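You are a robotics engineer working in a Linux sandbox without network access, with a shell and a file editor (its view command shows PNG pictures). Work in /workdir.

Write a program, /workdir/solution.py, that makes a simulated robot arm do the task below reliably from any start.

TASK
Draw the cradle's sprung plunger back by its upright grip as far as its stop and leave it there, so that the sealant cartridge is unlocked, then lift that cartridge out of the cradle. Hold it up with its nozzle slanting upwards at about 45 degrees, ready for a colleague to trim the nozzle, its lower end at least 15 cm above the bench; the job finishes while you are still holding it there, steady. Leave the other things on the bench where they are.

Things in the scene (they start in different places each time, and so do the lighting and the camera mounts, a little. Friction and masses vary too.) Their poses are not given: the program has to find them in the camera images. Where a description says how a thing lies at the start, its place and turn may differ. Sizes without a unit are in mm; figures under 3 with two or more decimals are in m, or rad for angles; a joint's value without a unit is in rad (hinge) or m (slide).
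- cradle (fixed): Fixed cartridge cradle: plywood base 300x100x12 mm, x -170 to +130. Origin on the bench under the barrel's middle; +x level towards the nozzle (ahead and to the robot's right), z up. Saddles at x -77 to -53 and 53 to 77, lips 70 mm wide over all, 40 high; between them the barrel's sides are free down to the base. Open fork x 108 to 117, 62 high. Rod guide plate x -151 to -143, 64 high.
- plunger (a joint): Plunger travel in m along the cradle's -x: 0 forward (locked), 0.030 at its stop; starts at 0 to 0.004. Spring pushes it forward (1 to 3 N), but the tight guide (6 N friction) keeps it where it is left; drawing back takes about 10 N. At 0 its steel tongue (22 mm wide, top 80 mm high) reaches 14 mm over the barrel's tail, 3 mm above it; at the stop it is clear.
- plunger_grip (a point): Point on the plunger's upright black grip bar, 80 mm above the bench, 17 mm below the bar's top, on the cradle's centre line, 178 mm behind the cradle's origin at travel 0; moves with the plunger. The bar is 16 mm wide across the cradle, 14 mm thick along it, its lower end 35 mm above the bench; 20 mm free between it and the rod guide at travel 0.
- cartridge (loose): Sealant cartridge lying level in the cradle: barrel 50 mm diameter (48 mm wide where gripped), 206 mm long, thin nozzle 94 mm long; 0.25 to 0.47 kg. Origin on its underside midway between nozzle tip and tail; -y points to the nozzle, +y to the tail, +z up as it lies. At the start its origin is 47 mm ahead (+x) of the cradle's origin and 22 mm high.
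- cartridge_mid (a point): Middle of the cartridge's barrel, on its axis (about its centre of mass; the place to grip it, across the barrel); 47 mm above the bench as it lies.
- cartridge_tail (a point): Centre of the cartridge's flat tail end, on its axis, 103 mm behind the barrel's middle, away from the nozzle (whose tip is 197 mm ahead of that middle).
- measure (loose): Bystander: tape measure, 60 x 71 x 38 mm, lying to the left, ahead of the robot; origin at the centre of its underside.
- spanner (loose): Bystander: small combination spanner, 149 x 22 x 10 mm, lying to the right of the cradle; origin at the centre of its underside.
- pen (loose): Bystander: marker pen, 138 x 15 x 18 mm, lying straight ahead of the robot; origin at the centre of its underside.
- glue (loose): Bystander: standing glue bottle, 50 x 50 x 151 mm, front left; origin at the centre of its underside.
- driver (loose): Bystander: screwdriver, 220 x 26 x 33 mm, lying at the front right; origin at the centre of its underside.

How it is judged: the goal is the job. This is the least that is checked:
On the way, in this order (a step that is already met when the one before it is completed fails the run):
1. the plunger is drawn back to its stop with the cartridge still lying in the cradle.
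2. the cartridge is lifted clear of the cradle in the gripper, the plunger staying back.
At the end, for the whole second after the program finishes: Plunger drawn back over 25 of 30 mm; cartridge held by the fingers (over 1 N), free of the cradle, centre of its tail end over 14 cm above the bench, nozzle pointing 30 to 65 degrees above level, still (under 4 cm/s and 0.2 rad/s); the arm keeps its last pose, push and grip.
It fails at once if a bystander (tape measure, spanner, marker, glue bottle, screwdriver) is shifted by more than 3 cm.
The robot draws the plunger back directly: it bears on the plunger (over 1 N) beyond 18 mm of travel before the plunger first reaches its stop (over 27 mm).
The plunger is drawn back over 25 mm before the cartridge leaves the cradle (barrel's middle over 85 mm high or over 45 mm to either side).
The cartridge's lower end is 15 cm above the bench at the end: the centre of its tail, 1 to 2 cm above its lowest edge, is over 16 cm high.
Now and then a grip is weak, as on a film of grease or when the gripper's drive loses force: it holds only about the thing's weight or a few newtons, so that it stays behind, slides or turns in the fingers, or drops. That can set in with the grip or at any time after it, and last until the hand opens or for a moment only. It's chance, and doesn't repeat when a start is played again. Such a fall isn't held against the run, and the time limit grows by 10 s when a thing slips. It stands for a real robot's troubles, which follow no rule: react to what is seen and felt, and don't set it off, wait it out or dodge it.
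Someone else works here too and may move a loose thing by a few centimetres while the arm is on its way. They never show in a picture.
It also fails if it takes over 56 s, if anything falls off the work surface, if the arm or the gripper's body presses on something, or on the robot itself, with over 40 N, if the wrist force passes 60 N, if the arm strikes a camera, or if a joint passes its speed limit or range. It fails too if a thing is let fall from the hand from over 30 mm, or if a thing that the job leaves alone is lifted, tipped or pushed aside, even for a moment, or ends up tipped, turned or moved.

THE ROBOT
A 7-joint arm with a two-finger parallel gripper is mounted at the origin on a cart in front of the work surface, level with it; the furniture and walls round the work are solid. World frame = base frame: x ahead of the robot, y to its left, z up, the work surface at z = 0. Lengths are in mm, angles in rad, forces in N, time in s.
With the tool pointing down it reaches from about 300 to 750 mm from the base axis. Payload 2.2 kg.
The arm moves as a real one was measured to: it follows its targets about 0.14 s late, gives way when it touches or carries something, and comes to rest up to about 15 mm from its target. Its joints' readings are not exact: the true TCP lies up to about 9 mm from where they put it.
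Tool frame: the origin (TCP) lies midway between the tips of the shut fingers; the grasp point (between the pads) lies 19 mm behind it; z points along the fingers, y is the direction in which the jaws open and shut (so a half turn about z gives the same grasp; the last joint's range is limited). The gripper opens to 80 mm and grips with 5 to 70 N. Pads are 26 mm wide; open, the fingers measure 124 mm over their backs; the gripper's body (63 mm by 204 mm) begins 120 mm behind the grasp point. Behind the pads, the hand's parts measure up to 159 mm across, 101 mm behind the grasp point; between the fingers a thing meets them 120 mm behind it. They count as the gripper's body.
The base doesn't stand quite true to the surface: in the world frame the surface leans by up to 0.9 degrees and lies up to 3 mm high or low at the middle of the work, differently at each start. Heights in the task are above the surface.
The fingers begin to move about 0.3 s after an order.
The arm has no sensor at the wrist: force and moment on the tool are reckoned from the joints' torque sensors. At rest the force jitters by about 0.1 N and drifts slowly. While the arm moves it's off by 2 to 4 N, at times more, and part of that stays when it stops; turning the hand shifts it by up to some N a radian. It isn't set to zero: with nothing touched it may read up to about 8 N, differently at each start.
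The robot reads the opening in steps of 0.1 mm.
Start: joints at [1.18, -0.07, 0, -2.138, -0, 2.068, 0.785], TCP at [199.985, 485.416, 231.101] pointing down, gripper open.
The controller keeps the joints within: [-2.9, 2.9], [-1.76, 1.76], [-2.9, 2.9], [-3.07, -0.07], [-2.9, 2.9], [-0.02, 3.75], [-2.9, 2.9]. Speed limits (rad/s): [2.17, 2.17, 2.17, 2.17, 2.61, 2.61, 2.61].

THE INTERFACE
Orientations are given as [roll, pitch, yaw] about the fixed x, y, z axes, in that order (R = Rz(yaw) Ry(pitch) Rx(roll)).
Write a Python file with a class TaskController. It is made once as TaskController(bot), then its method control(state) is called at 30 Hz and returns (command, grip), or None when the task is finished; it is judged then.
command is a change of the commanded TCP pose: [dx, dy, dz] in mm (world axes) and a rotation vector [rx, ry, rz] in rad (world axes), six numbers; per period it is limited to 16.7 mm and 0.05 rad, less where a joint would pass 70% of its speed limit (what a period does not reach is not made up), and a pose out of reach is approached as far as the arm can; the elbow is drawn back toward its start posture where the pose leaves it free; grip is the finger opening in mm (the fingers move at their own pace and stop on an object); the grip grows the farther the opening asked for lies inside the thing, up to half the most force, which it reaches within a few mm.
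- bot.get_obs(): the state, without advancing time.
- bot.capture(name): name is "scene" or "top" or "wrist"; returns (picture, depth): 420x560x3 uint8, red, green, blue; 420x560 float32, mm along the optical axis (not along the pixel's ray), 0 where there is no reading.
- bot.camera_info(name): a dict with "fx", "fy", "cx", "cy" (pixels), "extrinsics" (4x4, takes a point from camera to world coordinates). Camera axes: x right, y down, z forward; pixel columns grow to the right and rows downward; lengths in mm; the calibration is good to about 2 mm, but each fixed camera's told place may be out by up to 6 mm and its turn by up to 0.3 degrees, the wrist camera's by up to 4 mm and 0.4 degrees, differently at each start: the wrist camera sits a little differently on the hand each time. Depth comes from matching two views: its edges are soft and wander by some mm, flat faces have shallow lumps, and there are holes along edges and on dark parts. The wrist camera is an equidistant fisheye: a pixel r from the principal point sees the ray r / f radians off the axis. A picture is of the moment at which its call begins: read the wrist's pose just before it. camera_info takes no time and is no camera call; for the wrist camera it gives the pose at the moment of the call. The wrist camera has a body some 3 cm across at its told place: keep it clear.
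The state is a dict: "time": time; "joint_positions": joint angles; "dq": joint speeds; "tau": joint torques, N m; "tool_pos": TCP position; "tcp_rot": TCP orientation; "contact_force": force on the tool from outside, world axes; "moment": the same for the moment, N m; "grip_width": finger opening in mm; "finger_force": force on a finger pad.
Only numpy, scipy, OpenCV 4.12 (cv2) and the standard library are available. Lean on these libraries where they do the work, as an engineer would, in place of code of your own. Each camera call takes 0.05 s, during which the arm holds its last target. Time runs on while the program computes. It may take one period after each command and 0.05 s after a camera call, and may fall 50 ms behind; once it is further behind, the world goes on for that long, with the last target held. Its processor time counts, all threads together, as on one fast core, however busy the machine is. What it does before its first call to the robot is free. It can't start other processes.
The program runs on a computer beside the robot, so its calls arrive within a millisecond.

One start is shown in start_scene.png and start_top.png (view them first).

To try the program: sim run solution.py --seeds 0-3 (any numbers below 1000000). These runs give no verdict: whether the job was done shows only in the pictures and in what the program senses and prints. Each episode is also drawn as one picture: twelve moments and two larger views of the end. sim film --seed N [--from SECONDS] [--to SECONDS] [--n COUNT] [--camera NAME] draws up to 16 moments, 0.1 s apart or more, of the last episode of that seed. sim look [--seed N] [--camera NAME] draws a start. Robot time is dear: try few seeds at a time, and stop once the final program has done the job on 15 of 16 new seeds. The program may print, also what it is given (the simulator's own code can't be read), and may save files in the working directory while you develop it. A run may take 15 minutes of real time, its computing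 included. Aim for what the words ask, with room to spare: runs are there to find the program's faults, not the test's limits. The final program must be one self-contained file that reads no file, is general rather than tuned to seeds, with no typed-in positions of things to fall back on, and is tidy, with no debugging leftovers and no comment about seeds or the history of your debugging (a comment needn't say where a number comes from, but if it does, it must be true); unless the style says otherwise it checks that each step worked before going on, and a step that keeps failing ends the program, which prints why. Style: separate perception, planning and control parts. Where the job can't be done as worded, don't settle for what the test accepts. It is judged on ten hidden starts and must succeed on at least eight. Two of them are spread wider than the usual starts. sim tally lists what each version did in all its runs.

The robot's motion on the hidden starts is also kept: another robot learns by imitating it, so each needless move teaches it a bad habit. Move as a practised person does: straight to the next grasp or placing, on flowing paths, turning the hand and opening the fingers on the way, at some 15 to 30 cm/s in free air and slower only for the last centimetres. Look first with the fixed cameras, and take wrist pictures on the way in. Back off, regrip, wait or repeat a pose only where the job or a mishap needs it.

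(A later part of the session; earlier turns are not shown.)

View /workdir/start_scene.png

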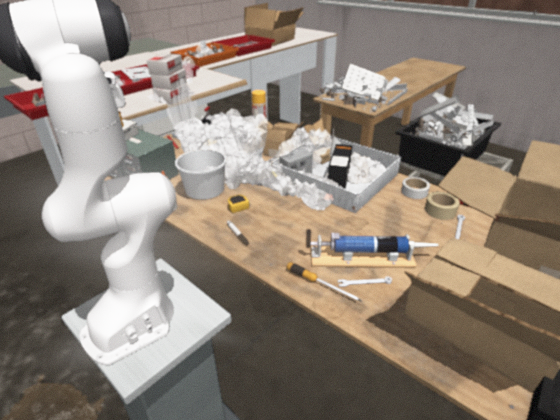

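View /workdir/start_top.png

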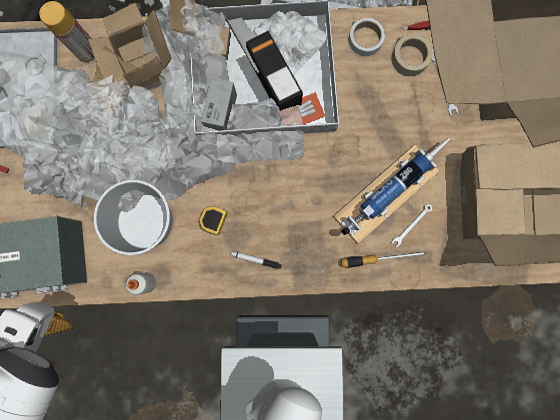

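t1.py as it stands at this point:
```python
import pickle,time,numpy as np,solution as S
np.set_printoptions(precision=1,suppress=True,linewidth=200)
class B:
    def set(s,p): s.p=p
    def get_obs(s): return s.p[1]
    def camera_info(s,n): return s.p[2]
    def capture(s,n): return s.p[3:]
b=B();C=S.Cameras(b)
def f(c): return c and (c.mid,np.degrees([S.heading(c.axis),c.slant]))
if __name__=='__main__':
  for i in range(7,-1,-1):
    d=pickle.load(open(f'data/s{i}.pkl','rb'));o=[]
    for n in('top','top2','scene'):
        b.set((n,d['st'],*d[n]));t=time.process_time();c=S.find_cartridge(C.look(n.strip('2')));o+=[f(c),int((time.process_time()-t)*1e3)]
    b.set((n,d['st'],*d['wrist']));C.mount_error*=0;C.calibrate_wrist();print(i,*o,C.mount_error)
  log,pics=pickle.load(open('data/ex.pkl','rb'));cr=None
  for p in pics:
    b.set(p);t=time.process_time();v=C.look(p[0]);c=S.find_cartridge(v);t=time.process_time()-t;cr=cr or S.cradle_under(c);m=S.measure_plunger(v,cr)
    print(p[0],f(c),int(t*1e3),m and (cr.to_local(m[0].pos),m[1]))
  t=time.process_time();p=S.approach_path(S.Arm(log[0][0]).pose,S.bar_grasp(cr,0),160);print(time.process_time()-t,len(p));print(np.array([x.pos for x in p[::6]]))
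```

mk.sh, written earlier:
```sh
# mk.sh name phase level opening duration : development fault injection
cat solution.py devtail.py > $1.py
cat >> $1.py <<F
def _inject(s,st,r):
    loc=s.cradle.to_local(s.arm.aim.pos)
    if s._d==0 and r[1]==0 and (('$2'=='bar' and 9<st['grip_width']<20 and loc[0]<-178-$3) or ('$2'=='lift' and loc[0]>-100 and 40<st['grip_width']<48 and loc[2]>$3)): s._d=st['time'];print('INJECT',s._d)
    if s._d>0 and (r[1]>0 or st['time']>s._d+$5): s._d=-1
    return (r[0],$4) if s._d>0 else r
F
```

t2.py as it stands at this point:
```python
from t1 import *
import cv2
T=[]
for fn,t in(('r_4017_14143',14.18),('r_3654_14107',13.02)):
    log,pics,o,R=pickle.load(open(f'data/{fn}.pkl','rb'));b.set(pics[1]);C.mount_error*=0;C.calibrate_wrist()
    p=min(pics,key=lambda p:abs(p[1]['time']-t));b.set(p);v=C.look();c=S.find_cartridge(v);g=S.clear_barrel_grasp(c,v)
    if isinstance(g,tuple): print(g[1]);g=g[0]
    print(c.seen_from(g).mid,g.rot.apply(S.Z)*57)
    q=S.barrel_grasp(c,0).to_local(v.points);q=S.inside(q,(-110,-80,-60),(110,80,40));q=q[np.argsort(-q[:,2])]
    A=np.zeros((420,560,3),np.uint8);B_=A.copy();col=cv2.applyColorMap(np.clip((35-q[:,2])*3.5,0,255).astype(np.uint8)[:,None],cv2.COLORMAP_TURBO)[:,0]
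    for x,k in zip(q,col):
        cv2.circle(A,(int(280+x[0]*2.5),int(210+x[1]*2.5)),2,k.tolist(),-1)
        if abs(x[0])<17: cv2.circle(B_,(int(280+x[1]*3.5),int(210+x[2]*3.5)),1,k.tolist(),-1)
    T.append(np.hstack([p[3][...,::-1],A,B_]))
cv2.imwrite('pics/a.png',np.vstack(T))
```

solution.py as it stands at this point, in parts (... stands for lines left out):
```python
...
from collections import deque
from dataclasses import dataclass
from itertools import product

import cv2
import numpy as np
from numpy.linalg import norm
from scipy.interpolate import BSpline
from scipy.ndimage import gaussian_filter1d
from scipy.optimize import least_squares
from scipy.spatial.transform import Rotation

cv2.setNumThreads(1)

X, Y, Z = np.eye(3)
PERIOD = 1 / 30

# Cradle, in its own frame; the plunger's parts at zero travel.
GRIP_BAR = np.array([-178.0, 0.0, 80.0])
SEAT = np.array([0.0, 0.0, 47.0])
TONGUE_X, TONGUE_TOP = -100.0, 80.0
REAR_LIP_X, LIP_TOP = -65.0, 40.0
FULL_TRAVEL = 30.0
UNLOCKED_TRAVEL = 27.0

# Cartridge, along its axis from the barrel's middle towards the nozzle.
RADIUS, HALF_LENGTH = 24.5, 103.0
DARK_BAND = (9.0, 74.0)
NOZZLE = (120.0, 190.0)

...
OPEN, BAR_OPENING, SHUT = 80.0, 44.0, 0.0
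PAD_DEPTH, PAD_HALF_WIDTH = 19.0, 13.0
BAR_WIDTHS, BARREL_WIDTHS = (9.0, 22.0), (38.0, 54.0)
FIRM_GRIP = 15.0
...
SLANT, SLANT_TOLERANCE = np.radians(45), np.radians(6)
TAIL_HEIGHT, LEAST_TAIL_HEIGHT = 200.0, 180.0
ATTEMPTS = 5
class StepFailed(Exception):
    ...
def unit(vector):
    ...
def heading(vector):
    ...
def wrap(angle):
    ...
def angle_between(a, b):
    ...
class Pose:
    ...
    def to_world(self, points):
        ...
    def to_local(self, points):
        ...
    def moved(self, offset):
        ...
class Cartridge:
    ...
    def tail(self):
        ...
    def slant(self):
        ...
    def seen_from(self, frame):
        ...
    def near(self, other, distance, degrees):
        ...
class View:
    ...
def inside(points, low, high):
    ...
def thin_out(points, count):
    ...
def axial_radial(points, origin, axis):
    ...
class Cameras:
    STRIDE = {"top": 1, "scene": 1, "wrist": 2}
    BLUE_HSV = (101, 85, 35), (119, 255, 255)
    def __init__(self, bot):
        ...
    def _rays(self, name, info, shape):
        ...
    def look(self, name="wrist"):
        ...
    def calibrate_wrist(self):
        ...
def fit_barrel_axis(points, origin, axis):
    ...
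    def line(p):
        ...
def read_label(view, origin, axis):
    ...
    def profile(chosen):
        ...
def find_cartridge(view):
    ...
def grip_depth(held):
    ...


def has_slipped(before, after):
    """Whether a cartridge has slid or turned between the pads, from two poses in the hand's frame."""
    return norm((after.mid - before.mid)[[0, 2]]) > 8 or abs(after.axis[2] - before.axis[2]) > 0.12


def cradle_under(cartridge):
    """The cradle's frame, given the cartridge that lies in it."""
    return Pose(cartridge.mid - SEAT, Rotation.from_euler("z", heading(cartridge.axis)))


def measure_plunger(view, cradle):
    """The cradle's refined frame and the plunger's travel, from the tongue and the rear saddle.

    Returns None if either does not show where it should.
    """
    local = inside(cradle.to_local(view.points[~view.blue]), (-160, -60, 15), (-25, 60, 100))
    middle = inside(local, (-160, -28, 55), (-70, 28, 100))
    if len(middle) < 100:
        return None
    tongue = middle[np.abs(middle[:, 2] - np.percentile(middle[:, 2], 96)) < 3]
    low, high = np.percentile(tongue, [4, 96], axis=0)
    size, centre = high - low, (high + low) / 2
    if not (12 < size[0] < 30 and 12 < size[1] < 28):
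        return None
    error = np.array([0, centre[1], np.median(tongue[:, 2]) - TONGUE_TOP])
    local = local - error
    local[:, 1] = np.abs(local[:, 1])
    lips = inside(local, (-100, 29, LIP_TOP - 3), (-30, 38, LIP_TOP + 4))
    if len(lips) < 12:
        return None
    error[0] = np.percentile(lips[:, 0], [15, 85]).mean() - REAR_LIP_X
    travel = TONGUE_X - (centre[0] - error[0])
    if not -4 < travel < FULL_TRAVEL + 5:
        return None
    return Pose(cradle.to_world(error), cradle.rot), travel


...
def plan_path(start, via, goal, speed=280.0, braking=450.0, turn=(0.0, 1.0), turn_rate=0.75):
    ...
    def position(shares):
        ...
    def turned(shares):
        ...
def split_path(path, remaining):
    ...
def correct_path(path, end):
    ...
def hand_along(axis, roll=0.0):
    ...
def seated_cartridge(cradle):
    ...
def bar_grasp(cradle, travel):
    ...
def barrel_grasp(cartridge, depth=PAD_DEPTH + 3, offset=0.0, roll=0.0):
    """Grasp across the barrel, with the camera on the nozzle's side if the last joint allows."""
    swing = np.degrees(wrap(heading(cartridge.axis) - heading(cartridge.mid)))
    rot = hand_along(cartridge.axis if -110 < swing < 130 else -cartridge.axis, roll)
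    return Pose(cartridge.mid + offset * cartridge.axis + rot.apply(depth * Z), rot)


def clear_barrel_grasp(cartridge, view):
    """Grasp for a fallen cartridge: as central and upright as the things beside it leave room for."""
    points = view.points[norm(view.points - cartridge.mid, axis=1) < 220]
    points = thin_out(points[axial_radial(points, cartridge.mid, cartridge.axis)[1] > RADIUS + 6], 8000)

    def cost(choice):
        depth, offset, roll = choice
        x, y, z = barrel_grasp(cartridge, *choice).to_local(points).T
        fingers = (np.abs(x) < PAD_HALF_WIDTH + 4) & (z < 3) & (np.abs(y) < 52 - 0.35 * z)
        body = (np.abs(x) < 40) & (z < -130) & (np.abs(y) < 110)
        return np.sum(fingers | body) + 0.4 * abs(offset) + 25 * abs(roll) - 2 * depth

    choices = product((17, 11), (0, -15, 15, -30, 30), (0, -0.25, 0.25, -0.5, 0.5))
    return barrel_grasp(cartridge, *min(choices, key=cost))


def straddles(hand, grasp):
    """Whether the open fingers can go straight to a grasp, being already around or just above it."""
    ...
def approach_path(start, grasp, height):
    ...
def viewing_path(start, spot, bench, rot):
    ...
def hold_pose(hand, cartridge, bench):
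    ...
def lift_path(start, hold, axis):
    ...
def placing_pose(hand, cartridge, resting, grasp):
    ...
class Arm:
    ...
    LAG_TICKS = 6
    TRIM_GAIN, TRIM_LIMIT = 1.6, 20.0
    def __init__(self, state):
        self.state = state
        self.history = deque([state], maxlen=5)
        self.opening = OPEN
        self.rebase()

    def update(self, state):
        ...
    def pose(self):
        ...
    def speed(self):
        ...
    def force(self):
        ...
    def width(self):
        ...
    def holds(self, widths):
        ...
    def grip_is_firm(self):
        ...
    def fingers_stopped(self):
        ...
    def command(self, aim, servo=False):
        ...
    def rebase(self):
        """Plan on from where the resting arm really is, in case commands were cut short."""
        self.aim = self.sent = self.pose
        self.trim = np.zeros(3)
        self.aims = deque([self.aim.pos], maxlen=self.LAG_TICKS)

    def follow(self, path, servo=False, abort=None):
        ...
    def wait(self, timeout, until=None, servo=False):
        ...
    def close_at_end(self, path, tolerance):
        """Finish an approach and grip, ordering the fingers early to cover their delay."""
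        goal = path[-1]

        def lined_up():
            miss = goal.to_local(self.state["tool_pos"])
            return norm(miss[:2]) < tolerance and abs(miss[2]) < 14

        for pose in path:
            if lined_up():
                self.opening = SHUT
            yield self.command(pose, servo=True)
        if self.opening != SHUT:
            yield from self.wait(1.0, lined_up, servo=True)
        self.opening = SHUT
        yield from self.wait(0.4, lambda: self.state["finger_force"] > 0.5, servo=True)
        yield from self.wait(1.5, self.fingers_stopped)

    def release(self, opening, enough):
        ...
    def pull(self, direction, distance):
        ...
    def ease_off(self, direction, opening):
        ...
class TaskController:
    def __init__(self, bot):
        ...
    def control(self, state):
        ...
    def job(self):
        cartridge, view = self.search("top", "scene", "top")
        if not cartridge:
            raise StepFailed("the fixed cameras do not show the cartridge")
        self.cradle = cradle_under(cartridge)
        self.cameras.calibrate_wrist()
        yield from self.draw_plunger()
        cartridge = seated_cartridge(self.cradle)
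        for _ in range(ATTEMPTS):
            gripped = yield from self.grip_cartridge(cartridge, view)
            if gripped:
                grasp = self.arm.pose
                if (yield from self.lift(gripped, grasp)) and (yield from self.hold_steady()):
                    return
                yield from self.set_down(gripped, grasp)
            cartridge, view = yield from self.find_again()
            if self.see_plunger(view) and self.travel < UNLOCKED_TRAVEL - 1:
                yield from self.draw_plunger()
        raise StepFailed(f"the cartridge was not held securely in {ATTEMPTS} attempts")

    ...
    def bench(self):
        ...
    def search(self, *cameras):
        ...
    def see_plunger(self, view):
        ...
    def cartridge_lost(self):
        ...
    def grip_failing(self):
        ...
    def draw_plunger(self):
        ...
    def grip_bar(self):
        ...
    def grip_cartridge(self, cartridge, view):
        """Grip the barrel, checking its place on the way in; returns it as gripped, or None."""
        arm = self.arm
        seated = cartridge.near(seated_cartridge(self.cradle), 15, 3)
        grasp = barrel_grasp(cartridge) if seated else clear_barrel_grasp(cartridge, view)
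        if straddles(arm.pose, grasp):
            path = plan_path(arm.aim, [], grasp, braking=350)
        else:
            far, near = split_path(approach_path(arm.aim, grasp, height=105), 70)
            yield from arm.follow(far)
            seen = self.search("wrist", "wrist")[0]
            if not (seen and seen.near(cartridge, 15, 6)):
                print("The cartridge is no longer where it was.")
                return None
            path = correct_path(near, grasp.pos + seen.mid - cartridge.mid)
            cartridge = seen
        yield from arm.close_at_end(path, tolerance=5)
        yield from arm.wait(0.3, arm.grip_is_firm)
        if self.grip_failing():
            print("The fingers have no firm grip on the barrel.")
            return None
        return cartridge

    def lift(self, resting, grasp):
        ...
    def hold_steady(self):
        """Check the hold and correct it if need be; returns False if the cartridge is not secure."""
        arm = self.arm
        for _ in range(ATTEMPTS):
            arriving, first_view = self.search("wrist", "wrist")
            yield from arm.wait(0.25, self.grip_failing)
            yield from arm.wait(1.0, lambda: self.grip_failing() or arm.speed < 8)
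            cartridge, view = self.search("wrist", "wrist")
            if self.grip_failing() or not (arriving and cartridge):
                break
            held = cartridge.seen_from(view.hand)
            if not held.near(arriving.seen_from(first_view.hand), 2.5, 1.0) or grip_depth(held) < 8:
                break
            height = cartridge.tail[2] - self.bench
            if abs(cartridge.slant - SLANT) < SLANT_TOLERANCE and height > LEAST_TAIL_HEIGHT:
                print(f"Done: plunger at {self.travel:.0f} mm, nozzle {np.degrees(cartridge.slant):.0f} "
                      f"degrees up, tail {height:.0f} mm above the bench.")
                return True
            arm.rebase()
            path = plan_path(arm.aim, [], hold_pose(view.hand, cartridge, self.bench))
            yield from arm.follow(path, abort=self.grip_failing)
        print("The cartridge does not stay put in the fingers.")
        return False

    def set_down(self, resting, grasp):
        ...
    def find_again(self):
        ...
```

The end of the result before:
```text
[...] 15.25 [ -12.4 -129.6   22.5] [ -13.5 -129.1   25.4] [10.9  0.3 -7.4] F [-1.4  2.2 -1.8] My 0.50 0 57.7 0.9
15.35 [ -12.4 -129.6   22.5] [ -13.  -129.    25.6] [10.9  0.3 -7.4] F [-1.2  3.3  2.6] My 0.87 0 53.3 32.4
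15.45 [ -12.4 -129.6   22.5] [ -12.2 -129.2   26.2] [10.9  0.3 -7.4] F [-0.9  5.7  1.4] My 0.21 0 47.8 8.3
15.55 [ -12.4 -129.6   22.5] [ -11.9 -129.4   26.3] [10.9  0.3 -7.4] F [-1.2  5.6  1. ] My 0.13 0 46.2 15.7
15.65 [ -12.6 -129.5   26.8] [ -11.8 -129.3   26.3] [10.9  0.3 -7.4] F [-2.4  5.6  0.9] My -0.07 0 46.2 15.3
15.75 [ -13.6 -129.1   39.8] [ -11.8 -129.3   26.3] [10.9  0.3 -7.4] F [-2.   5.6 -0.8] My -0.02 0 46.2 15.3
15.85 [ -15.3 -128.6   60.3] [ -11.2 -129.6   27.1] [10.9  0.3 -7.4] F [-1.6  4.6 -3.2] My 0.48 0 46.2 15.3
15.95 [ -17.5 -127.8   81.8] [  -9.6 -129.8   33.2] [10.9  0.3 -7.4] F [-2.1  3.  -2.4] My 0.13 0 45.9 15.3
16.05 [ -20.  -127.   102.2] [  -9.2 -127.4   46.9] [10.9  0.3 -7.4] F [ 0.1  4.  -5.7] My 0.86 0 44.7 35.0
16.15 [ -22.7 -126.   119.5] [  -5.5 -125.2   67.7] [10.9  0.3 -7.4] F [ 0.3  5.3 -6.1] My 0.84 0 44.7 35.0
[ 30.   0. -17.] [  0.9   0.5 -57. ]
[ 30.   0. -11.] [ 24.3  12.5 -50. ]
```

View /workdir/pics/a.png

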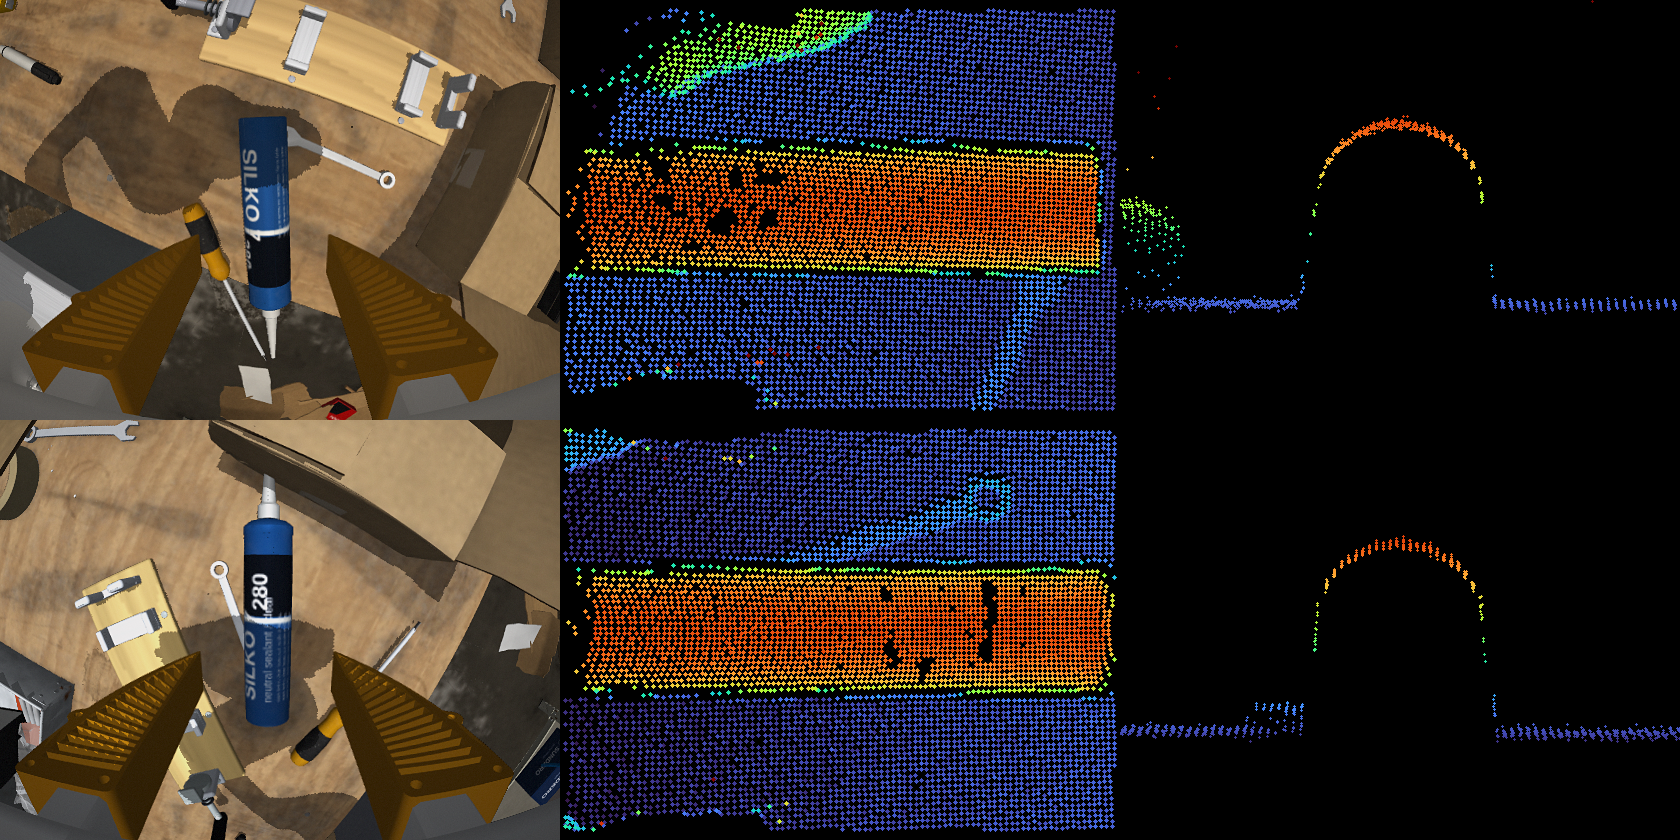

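```bash
cd /workdir; cat > t3.py <<'E'
from t1 import *
import cv2,glob
from scipy.spatial import cKDTree
for fn in sorted(glob.glob('data/r_*')):
    log,pics,o,R=pickle.load(open(fn,'rb'));b.set(pics[0]);v=C.look('top');c=S.find_cartridge(v)
    P=v.points[(v.points[:,2]>115)&(v.points[:,1]<200)];T=cKDTree(P)
    L=[l[0] for l in log if 40<l[0]['grip_width']<48 and l[0]['finger_force']>20 and l[0]['time']<11.5]
    H=[S.Arm(s).pose for s in L];tip=H[0].to_local(o+R@[197,0,47]);tr=np.array([h.to_world(tip) for h in H]);d,i=T.query(tr);k=d.argmin()
    print(fn,c.mid,'tip0',tr[0],'clear %.0f'%d[k],tr[k],P[i[k]],'end',tr[-1])
d=pickle.load(open('data/s3.pkl','rb'));A=np.zeros((800,1500,3),np.uint8)
for n in('top','scene'):
    b.set((n,d['st'],*d[n]));P=C.look(n).points
    if n=='top':
        P=P[np.argsort(P[:,2])];col=cv2.applyColorMap(np.clip(P[:,2]*.8,0,255).astype(np.uint8)[:,None],cv2.COLORMAP_TURBO)[:,0]
        for x,k in zip(P,col):
            if -800<x[1]<0: cv2.circle(A,(int(-x[1]),int(1050-x[0])),2,k.tolist(),-1)
    for x in P[(abs(P[:,0]-600)<40)&(P[:,1]<-120)]: cv2.circle(A,(int(700-x[1]),int(500-x[2])),1,(255,255,255) if n=='top' else (0,255,0),-1)
log,pics,o,R=pickle.load(open('data/r_3654_14107.pkl','rb'));b.set(min(pics,key=lambda p:abs(p[1]['time']-13.63)));P=C.look().points
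for x in P[(abs(P[:,0]-600)<40)&(P[:,1]<-420)]: cv2.circle(A,(int(700-x[1]),int(500-x[2])),1,(0,0,255),-1)
cv2.imwrite('pics/a.png',A)
E
python3 t3.py
```

View /workdir/pics/a.png

```text
data/r_3649_13782.pkl [ 645.7 -154.6   47. ] tip0 [ 822.3 -256.4   51.3] clear 157 [ 825.3 -253.5   66.4] [ 872.4 -393.7  118. ] end [ 825.3 -253.5   66.4]
data/r_3654_14107.pkl [ 628.  -222.7   51.6] tip0 [ 769.9 -376.1   53.9] clear 17 [ 778.5 -371.   199.4] [ 783.6 -386.5  202.6] end [ 746.3 -341.   340.8]
data/r_3676_13757.pkl [ 588.2 -288.6   47.4] tip0 [ 688.4 -472.6   45.7] clear 50 [ 697.6 -471.3  103.7] [ 653.6 -489.   119. ] end [ 678.  -425.8  339.4]
data/r_3751_14070.pkl [ 579.2 -217.9   34.8] tip0 [ 726.6 -353.7   44.5] clear 41 [ 744.3 -359.9  184.7] [ 756.1 -398.8  188.7] end [ 700.7 -314.8  409.7]
data/r_3787_14009.pkl [ 571.9 -299.9   48.6] tip0 [ 610.8 -492.2   48.8] clear 2 [ 624.  -498.5  130.9] [ 623.7 -499.1  129.4] end [ 613.6 -442.   409.7]
data/r_3806_14091.pkl [ 632.6 -191.3   49.6] tip0 [ 774.7 -330.7   46.9] clear 52 [ 793.4 -335.   196.5] [ 793.8 -387.4  198.8] end [ 748.8 -292.8  410.6]
data/r_3976_14124.pkl [ 625.5 -206.2   49. ] tip0 [ 799.2 -298.5   53.7] clear 85 [ 818.2 -302.6  193.4] [ 848.5 -381.6  193.7] end [ 762.6 -273.   416.3]
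data/r_4017_14143.pkl [ 593.4 -315.8   43.7] tip0 [ 614.5 -520.8   46.4] clear 3 [ 625.9 -519.1  117.1] [ 624.3 -518.3  119.2] end [ 624.5 -463.9  337. ]
data/r_4105_13888.pkl [ 616.2 -270.1   50.9] tip0 [ 765.4 -400.8   51.2] clear 36 [ 769.9 -399.8   92.4] [ 782.9 -413.9  122.4] end [ 769.9 -399.8   92.4]
data/r_4124_13817.pkl [586.1 -94.6  44.4] tip0 [ 675.1 -277.8   49.1] clear 126 [ 690.9 -279.2  185.8] [ 748.5 -390.3  200.1] end [ 663.6 -228.   406. ]
data/r_4152_13824.pkl [ 553.8 -255.6   43.4] tip0 [ 742.7 -332.8   50.5] clear 45 [ 757.3 -341.5  196.3] [ 768.4 -384.6  198.1] end [ 701.9 -317.5  409.8]
```

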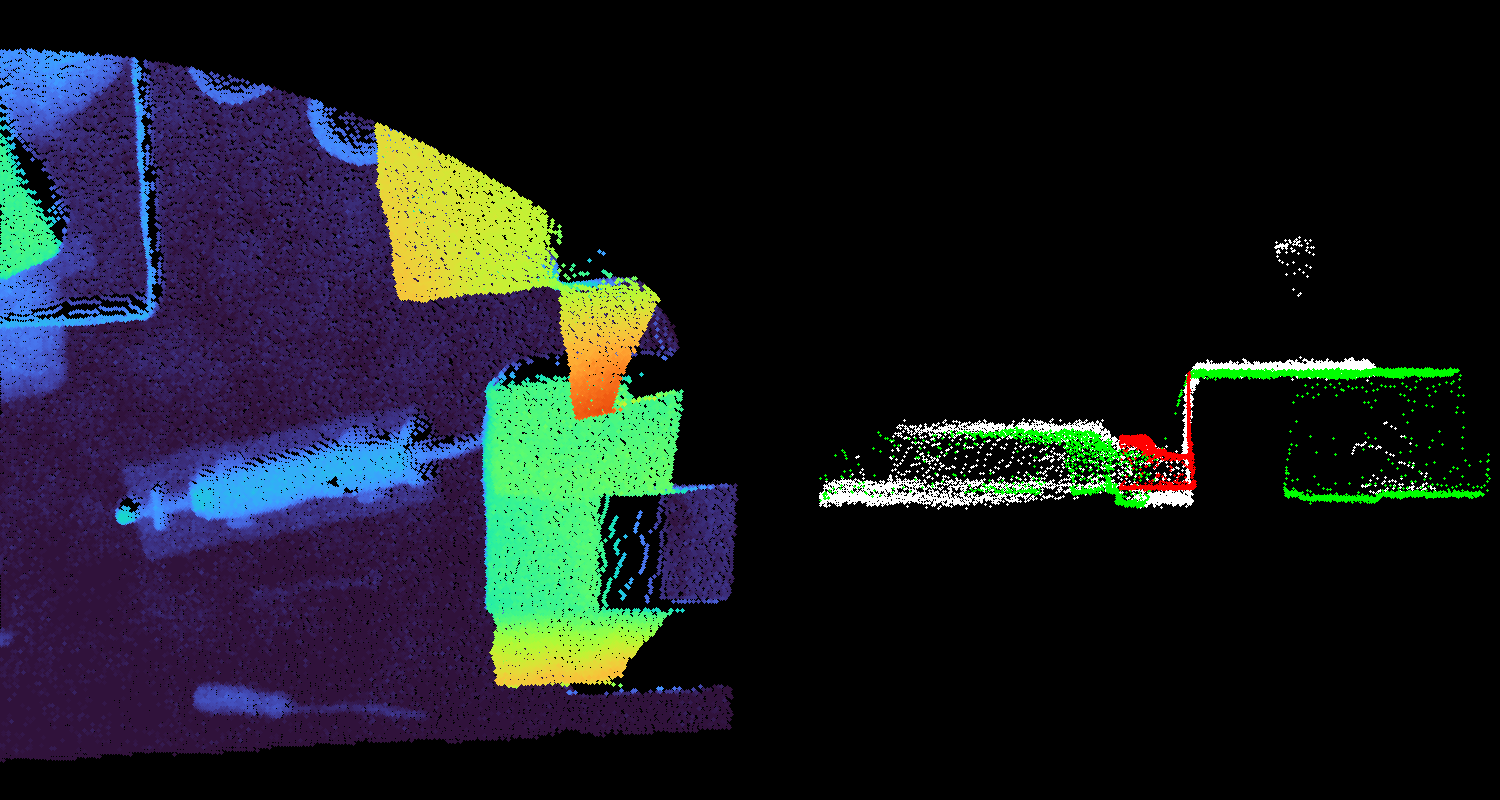

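```bash
cd /workdir; python3 - <<'E'
s=open('solution.py').read()
def rep(a,b):
    global s
    assert s.count(a)==1,a
    s=s.replace(a,b)
rep("from scipy.spatial.transform","from scipy.spatial import cKDTree\nfrom scipy.spatial.transform")
rep('''def cradle_under''','''def obstacles_around(cartridge, view):
    """Points on things near the barrel, without the robot's own open fingers and stray readings."""
    points = view.points[norm(view.points - cartridge.mid, axis=1) < 160]
    x, y, z = view.hand.to_local(points).T
    fingers = (np.abs(x) < 35) & (z < 20) & (np.abs(y) < 75 - 0.22 * z)
    points = points[~fingers & (axial_radial(points, cartridge.mid, cartridge.axis)[1] > RADIUS + 6)]
    return points[cKDTree(points).query(points, k=6)[0][:, -1] < 6]


def cradle_under''')
rep('''def clear_barrel_grasp(cartridge, view):''','''def clear_barrel_grasp(cartridge, obstacles):''')
i=s.index("    points = view.points[norm(view.points - cartridge.mid, axis=1) < 220]");j=s.index("    return barrel_grasp(cartridge, *min")
s=s[:i]+'''    def cost(choice):
        depth, offset, roll = choice
        x, y, z = barrel_grasp(cartridge, *choice).to_local(obstacles).T
        in_the_way = (np.abs(x) < PAD_HALF_WIDTH + 4) & (z < 3) & (np.abs(y) < 58 - 0.22 * z)
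        return in_the_way.sum() + 0.5 * abs(offset) + 50 * abs(roll) - 3 * depth

    choices = product((18, 13), (0, -15, 15, -30, 30), (0, -0.2, 0.2, -0.4, 0.4))
'''+s[j:]
rep('''        seated = cartridge.near(seated_cartridge(self.cradle), 15, 3)
        grasp = barrel_grasp(cartridge) if seated else clear_barrel_grasp(cartridge, view)
''','''        if cartridge.near(seated_cartridge(self.cradle), 15, 3):
            grasp = barrel_grasp(cartridge)
        else:
            grasp = clear_barrel_grasp(cartridge, obstacles_around(cartridge, view))
''')
open('solution.py','w').write(s)
E
sed -i 's/clear_barrel_grasp(c,v)/clear_barrel_grasp(c,S.obstacles_around(c,v))/' t2.py; python3 t2.py
sh mk.sh da lift 270 60 0.5; sim run da.py --seeds 15-16; sh mk.sh db lift 215 48.5 0.07; sim run db.py --seeds 17;  sh mk.sh dc lift 30 56 0.4; sim run dc.py --seeds 18
```

```text
[ -0.  -0. -18.] [  0.9   0.5 -57. ]
[ -0.  -0. -18.] [ -0.1   0.3 -57. ]
seed 15: ran (18.88 s)
  peaks (forces smoothed over 0.04 s; joint_speed as a share of its limit): {'wrist_N': 17.28, 'joint_speed': 0.47}
  printed:
    0.00 cart [ 578.9 -212.6   44.4] yaw -81.7 slant -0.7 inhand [-500.7  616.2  186.6] [29.3  0.8]
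    3.10 plunger (array([ 6.6, -1.3,  3.8]), -0.7, array([-192.5,  -11.6,  169.5]))
    5.95 plunger (array([-0.9, -0.7,  0.2]), 27.8, array([-205.4,   -1.1,   59.2]))
    7.40 cart [ 579.1 -222.9   47.3] yaw -81.2 slant -0.5 inhand [19.5 -9.7 70.7] [-0.9  1.4]
    9.42 cart [ 587.7 -218.5   98.8] yaw -80.5 slant -0.4 inhand [  0.7  -0.2 -21.9] [-0.7  1.1]
    INJECT 10.7
    10.83 cart [ 590.1 -200.   268.3] yaw -75.8 slant 42.9 inhand [  0.4  -0.2 -22. ] [-0.7  1. ]
    11.15 cart [ 590.6 -202.4  214.5] yaw -76.0 slant 43.4 inhand [-41.1  -0.8  21.7] [-0.7  1. ]
    The cartridge does not stay put in the fingers.
    11.67 cart [ 583.1 -218.2   47.3] yaw -80.8 slant -0.6 inhand [-153.1   11.   154. ] [ 3.8 40.6]
    13.05 cart [ 582.1 -221.8   47.5] yaw -81.1 slant -0.4 inhand [ -8.  -10.3 129.2] [-0.3  2.8]
    13.23 cart [ 582.1 -222.4   47.4] yaw -81.1 slant -0.3 inhand [ -3.3  -6.8 128.7] [0.1 2.7]
    13.23 plunger (array([ 5.1, -0.6, -0.1]), 30.5, array([ -2.6,  -1.6, 174.9]))
    13.72 cart [ 582.2 -223.4   47.3] yaw -81.2 slant -0.4 inhand [ -4.   -5.5 102.9] [-0.1  2.5]
    15.77 cart [ 585.9 -217.6   96.9] yaw -80.7 slant -0.4 inhand [  0.3  -0.3 -14.8] [0. 2.]
    17.22 cart [ 585.2 -198.5  271.3] yaw -75.5 slant 43.9 inhand [ -0.4  -0.2 -14.9] [-0.   2.1]
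    17.53 cart [ 584.6 -199.1  275.1] yaw -76.0 slant 44.1 inhand [ -0.4  -0.3 -14.9] [0. 2.]
    Done: plunger at 30 mm, nozzle 44 degrees up, tail 202 mm above the bench.
    /workdir/data/r_3745_13754.pkl t 17.5 q [-0.02, 0.04, -0.04, -2.12, -0.98, 2.15, 2.63] mount [ 0.5 -4.3  0. ] w 45.45 34.9
seed 16: ran (18.38 s)
  peaks (forces smoothed over 0.04 s; joint_speed as a share of its limit): {'wrist_N': 14.63, 'joint_speed': 0.67}
  printed:
    0.00 cart [ 598.4 -258.1   53.7] yaw -46.6 slant -0.8 inhand [-535.2  651.7  177.3] [52.3  0.8]
    2.90 plunger (array([3.7, 1.4, 1.3]), 0.2, array([-197.6,   -2.6,  172.3]))
    5.65 plunger (array([-1. ,  0.3, -0.2]), 30.3, array([-206.5,   -0.2,   60.5]))
    7.10 cart [ 602.4 -261.5   55.8] yaw -46.3 slant 0.5 inhand [22.4 -5.  68.6] [-0.7  0.6]
    9.05 cart [ 610.1 -258.9  109.5] yaw -45.9 slant 1.3 inhand [ -1.4   0.1 -21.6] [-0.6 -0.5]
    INJECT 10.2667
    10.43 cart [ 601.8 -245.1  277.9] yaw -45.9 slant 43.5 inhand [ -1.4   0.1 -21.6] [-0.6 -0.5]
    10.72 cart [ 602.7 -244.9  220.7] yaw -45.8 slant 43.7 inhand [-43.9   0.3  24.1] [-0.7 -0.3]
    The cartridge does not stay put in the fingers.
    11.23 cart [ 597.6 -257.    53.8] yaw -46.3 slant 0.5 inhand [-160.5   12.7  151.7] [-0.7 39.3]
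    12.62 cart [ 599.1 -261.5   54.3] yaw -46.6 slant 0.6 inhand [  1.5 -12.3 127.4] [-0.4  1.9]
    12.80 cart [ 599.6 -261.9   54.3] yaw -46.5 slant 0.6 inhand [  2.6 -10.  126.8] [-0.2  1.7]
    12.80 plunger (array([ 2.6, -1.7, -0.6]), 30.8, array([ -9.6,  -8.2, 173.7]))
    13.28 cart [ 598.9 -261.2   54.2] yaw -46.5 slant 0.6 inhand [ -1.3  -9.2 102. ] [-0.3  1.8]
    15.30 cart [ 603.2 -259.5  106.2] yaw -46.4 slant 1.4 inhand [  1.6  -0.1 -15.2] [0.3 1.7]
    16.72 cart [ 593.8 -240.   279.9] yaw -45.8 slant 44.8 inhand [  1.1  -0.  -15.3] [0.2 1.7]
    17.03 cart [ 593.2 -241.1  283. ] yaw -46.0 slant 45.1 inhand [  1.2   0.  -15.2] [0.2 1.7]
    Done: plunger at 31 mm, nozzle 45 degrees up, tail 203 mm above the bench.
    /workdir/data/r_3754_14131.pkl t 17.0 q [-0.29, -0.1, -0.05, -2.33, -1.2, 2.75, 2.28] mount [-2.3 -1.4  0. ] w 48.379 35.0
seed 15 drawn, picture: /workdir/pics/film_22_15.png
seed 16 drawn, picture: /workdir/pics/film_22_16.png
2 run
seed 17: ran (18.9 s)
  peaks (forces smoothed over 0.04 s; joint_speed as a share of its limit): {'wrist_N': 19.28, 'joint_speed': 0.67}
  printed:
    0.00 cart [ 583.6 -193.9   41.2] yaw -39.9 slant 0.6 inhand [-481.6  613.4  189.8] [54.7 -0.6]
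    2.70 plunger (array([ 9.8, -2.7, 10.8]), 3.1, array([-203.6,    4.3,  164.1]))
    5.62 plunger (array([-1.6,  0.7, -0.3]), 30.1, array([-205.9,    0.6,   62.1]))
    7.03 cart [ 589.6 -203.3   51.5] yaw -40.0 slant 0.2 inhand [24.7 -3.5 71.9] [-0.2  1. ]
    8.95 cart [ 594.7 -199.7   95. ] yaw -39.9 slant 0.1 inhand [ -1.2   0.  -21.5] [-0.1 -0.1]
    INJECT 9.7
    The cartridge slipped during the lift.
    10.17 cart [ 585.9 -187.5  194.8] yaw -39.6 slant 43.8 inhand [-46.3   0.2  27.6] [ 0.  -1.8]
    11.22 cart [626.8 -88.1  30.5] yaw -40.2 slant 0.3 inhand [-200.5 -104.6  134.1] [-0.1 39.6]
    12.70 cart [629.2 -92.6  31.1] yaw -40.2 slant 0.3 inhand [  1.2 -12.  143.7] [-0.7  2. ]
    12.88 cart [629.1 -92.5  31. ] yaw -40.1 slant 0.3 inhand [  1.1 -10.5 144.6] [-0.8  1.9]
    12.88 plunger None
    13.43 cart [628.5 -91.4  31. ] yaw -40.1 slant 0.3 inhand [ 16.8  -7.8 103. ] [0.2 1.6]
    15.82 cart [633.7 -89.3  80.5] yaw -39.8 slant 0.5 inhand [ 30.5   0.1 -14.4] [0.2 1.7]
    17.23 cart [620.9 -73.8 270.1] yaw -39.8 slant 43.7 inhand [ 30.4   0.  -14.5] [0.2 1.6]
    17.55 cart [620.8 -74.3 273.6] yaw -39.8 slant 44.0 inhand [ 30.5   0.1 -14.5] [0.1 1.7]
    Done: plunger at 30 mm, nozzle 44 degrees up, tail 197 mm above the bench.
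    /workdir/data/r_3908_13776.pkl t 17.6 q [0.0, -0.11, 0.01, -2.39, -1.2, 2.61, 2.48] mount [ 2.2 -1.4  0. ] w 45.349000000000004 35.0
seed 17 drawn, picture: /workdir/pics/film_23_17.png
1 run
seed 18: ran (14.6 s)
  peaks (forces smoothed over 0.04 s; joint_speed as a share of its limit): {'wrist_N': 15.38, 'joint_speed': 0.5}
  printed:
    0.00 cart [ 557.8 -203.    40.8] yaw -54.3 slant 0.1 inhand [-499.8  593.1  190.2] [48.6 -0.1]
    2.77 plunger (array([ 7.8, -8.7, 13.5]), 1.6, array([-201.8,    6.2,  161.2]))
    5.45 plunger (array([-1.4,  1.3, -0.6]), 29.6, array([-206. ,    0.9,   62.5]))
    6.87 cart [ 554.8 -216.9   54.8] yaw -55.2 slant 0.8 inhand [24.6 -2.5 70.6] [0.5 0.3]
    INJECT 8.2833
    The cartridge slipped during the lift.
    9.25 cart [ 554.2 -213.6   54.8] yaw -53.8 slant 0.8 inhand [-2.5  8.9 64.7] [0.1 1. ]
    9.43 cart [ 554.9 -214.2   54.8] yaw -53.9 slant 0.8 inhand [-0.1  8.  63.5] [0.2 0.9]
    9.43 plunger (array([ 4.8, -2.1, -0.9]), 30.5, array([ -5.8,   8.4, 112.5]))
    11.55 cart [ 559.2 -213.3  107.8] yaw -53.7 slant 1.4 inhand [  0.4  -0.1 -21. ] [-0.2  0.3]
    12.93 cart [ 551.1 -196.1  275.6] yaw -54.5 slant 43.4 inhand [  1.3  -0.1 -21. ] [-0.2  0.3]
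    13.25 cart [ 550.4 -196.5  278.3] yaw -54.7 slant 43.6 inhand [  0.6  -0.1 -21. ] [-0.2  0.3]
    Done: plunger at 30 mm, nozzle 44 degrees up, tail 201 mm above the bench.
    /workdir/data/r_3517_14042.pkl t 13.2 q [-0.3, -0.2, 0.07, -2.44, -1.06, 2.6, 2.36] mount [-2.3 -0.1  0. ] w 45.45 34.9
seed 18 drawn, picture: /workdir/pics/film_24_18.png
1 run
```

```bash
cd /workdir; python3 - <<'E'
s=open('solution.py').read()
def rep(a,b):
    global s
    assert s.count(a)==1,a
    s=s.replace(a,b)
rep("UNLOCKED_TRAVEL = 27.0","UNLOCKED_TRAVEL = 26.0  # least camera reading that agrees with the plunger being at its stop")
rep("UNLOCKED_TRAVEL - 1","UNLOCKED_TRAVEL")
rep("return Pose(cradle.to_world(error), cradle.rot), travel","return Pose(cradle.to_world(error), cradle.rot), np.clip(travel, 0, FULL_TRAVEL)")
rep('''        self.opening = OPEN
        self.rebase()
''','''        self.opening = OPEN
        self.sent = self.pose
        self.rebase()
''')
rep('''        """Plan on from where the resting arm really is, in case commands were cut short."""
        self.aim = self.sent = self.pose
''','''        """Drop the trim; if the resting arm shows that commands were cut short, go on from its pose."""
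        sent, pose = self.sent, self.pose
        self.aim = self.sent = Pose(pose.pos if norm(sent.pos - pose.pos) > 25 else sent.pos,
                                    pose.rot if (sent.rot * pose.rot.inv()).magnitude() > 0.07 else sent.rot)
''')
rep('''            path = plan_path(arm.aim, [], hold_pose(view.hand, cartridge, self.bench))
            yield from arm.follow(path, abort=self.grip_failing)
''','''            goal = hold_pose(view.hand, cartridge, self.bench).moved(arm.aim.pos - view.hand.pos)
            yield from arm.follow(plan_path(arm.aim, [], goal), abort=self.grip_failing)
''')
rep("self.wait(0.4, lambda","self.wait(0.6, lambda")
open('solution.py','w').write(s)
E
sim run solution.py --seeds 100-107
```

```text
seed 100: ran (12.12 s)
  peaks (forces smoothed over 0.04 s; joint_speed as a share of its limit): {'wrist_N': 14.98, 'joint_speed': 0.54}
  printed:
    Done: plunger at 29 mm, nozzle 43 degrees up, tail 200 mm above the bench.
seed 101: ran (11.93 s)
  peaks (forces smoothed over 0.04 s; joint_speed as a share of its limit): {'wrist_N': 14.4, 'joint_speed': 0.66}
  printed:
    Done: plunger at 30 mm, nozzle 44 degrees up, tail 201 mm above the bench.
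seed 102: ran (12.33 s)
  peaks (forces smoothed over 0.04 s; joint_speed as a share of its limit): {'wrist_N': 16.75, 'joint_speed': 0.48}
  printed:
    Done: plunger at 29 mm, nozzle 43 degrees up, tail 202 mm above the bench.
seed 103: ran (11.93 s)
  peaks (forces smoothed over 0.04 s; joint_speed as a share of its limit): {'wrist_N': 15.56, 'joint_speed': 0.54}
  printed:
    Done: plunger at 29 mm, nozzle 44 degrees up, tail 203 mm above the bench.
seed 104: ran (12.17 s)
  peaks (forces smoothed over 0.04 s; joint_speed as a share of its limit): {'wrist_N': 15.51, 'joint_speed': 0.42}
  printed:
    Done: plunger at 29 mm, nozzle 43 degrees up, tail 200 mm above the bench.
seed 105: ran (11.73 s)
  peaks (forces smoothed over 0.04 s; joint_speed as a share of its limit): {'wrist_N': 15.11, 'joint_speed': 0.47}
  printed:
    Done: plunger at 29 mm, nozzle 43 degrees up, tail 201 mm above the bench.
seed 106: ran (12.2 s)
  peaks (forces smoothed over 0.04 s; joint_speed as a share of its limit): {'wrist_N': 17.4, 'joint_speed': 0.68}
  printed:
    Done: plunger at 30 mm, nozzle 44 degrees up, tail 204 mm above the bench.
seed 107: ran (12.0 s)
  peaks (forces smoothed over 0.04 s; joint_speed as a share of its limit): {'wrist_N': 17.06, 'joint_speed': 0.48}
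  printed:
    Done: plunger at 30 mm, nozzle 43 degrees up, tail 201 mm above the bench.
seed 100 drawn, picture: /workdir/pics/film_32_100.png
seed 101 drawn, picture: /workdir/pics/film_32_101.png
seed 102 drawn, picture: /workdir/pics/film_32_102.png
seed 103 drawn, picture: /workdir/pics/film_32_103.png
seed 104 drawn, picture: /workdir/pics/film_32_104.png
seed 105 drawn, picture: /workdir/pics/film_32_105.png
seed 106 drawn, picture: /workdir/pics/film_32_106.png
seed 107 drawn, picture: /workdir/pics/film_32_107.png
8 run
```

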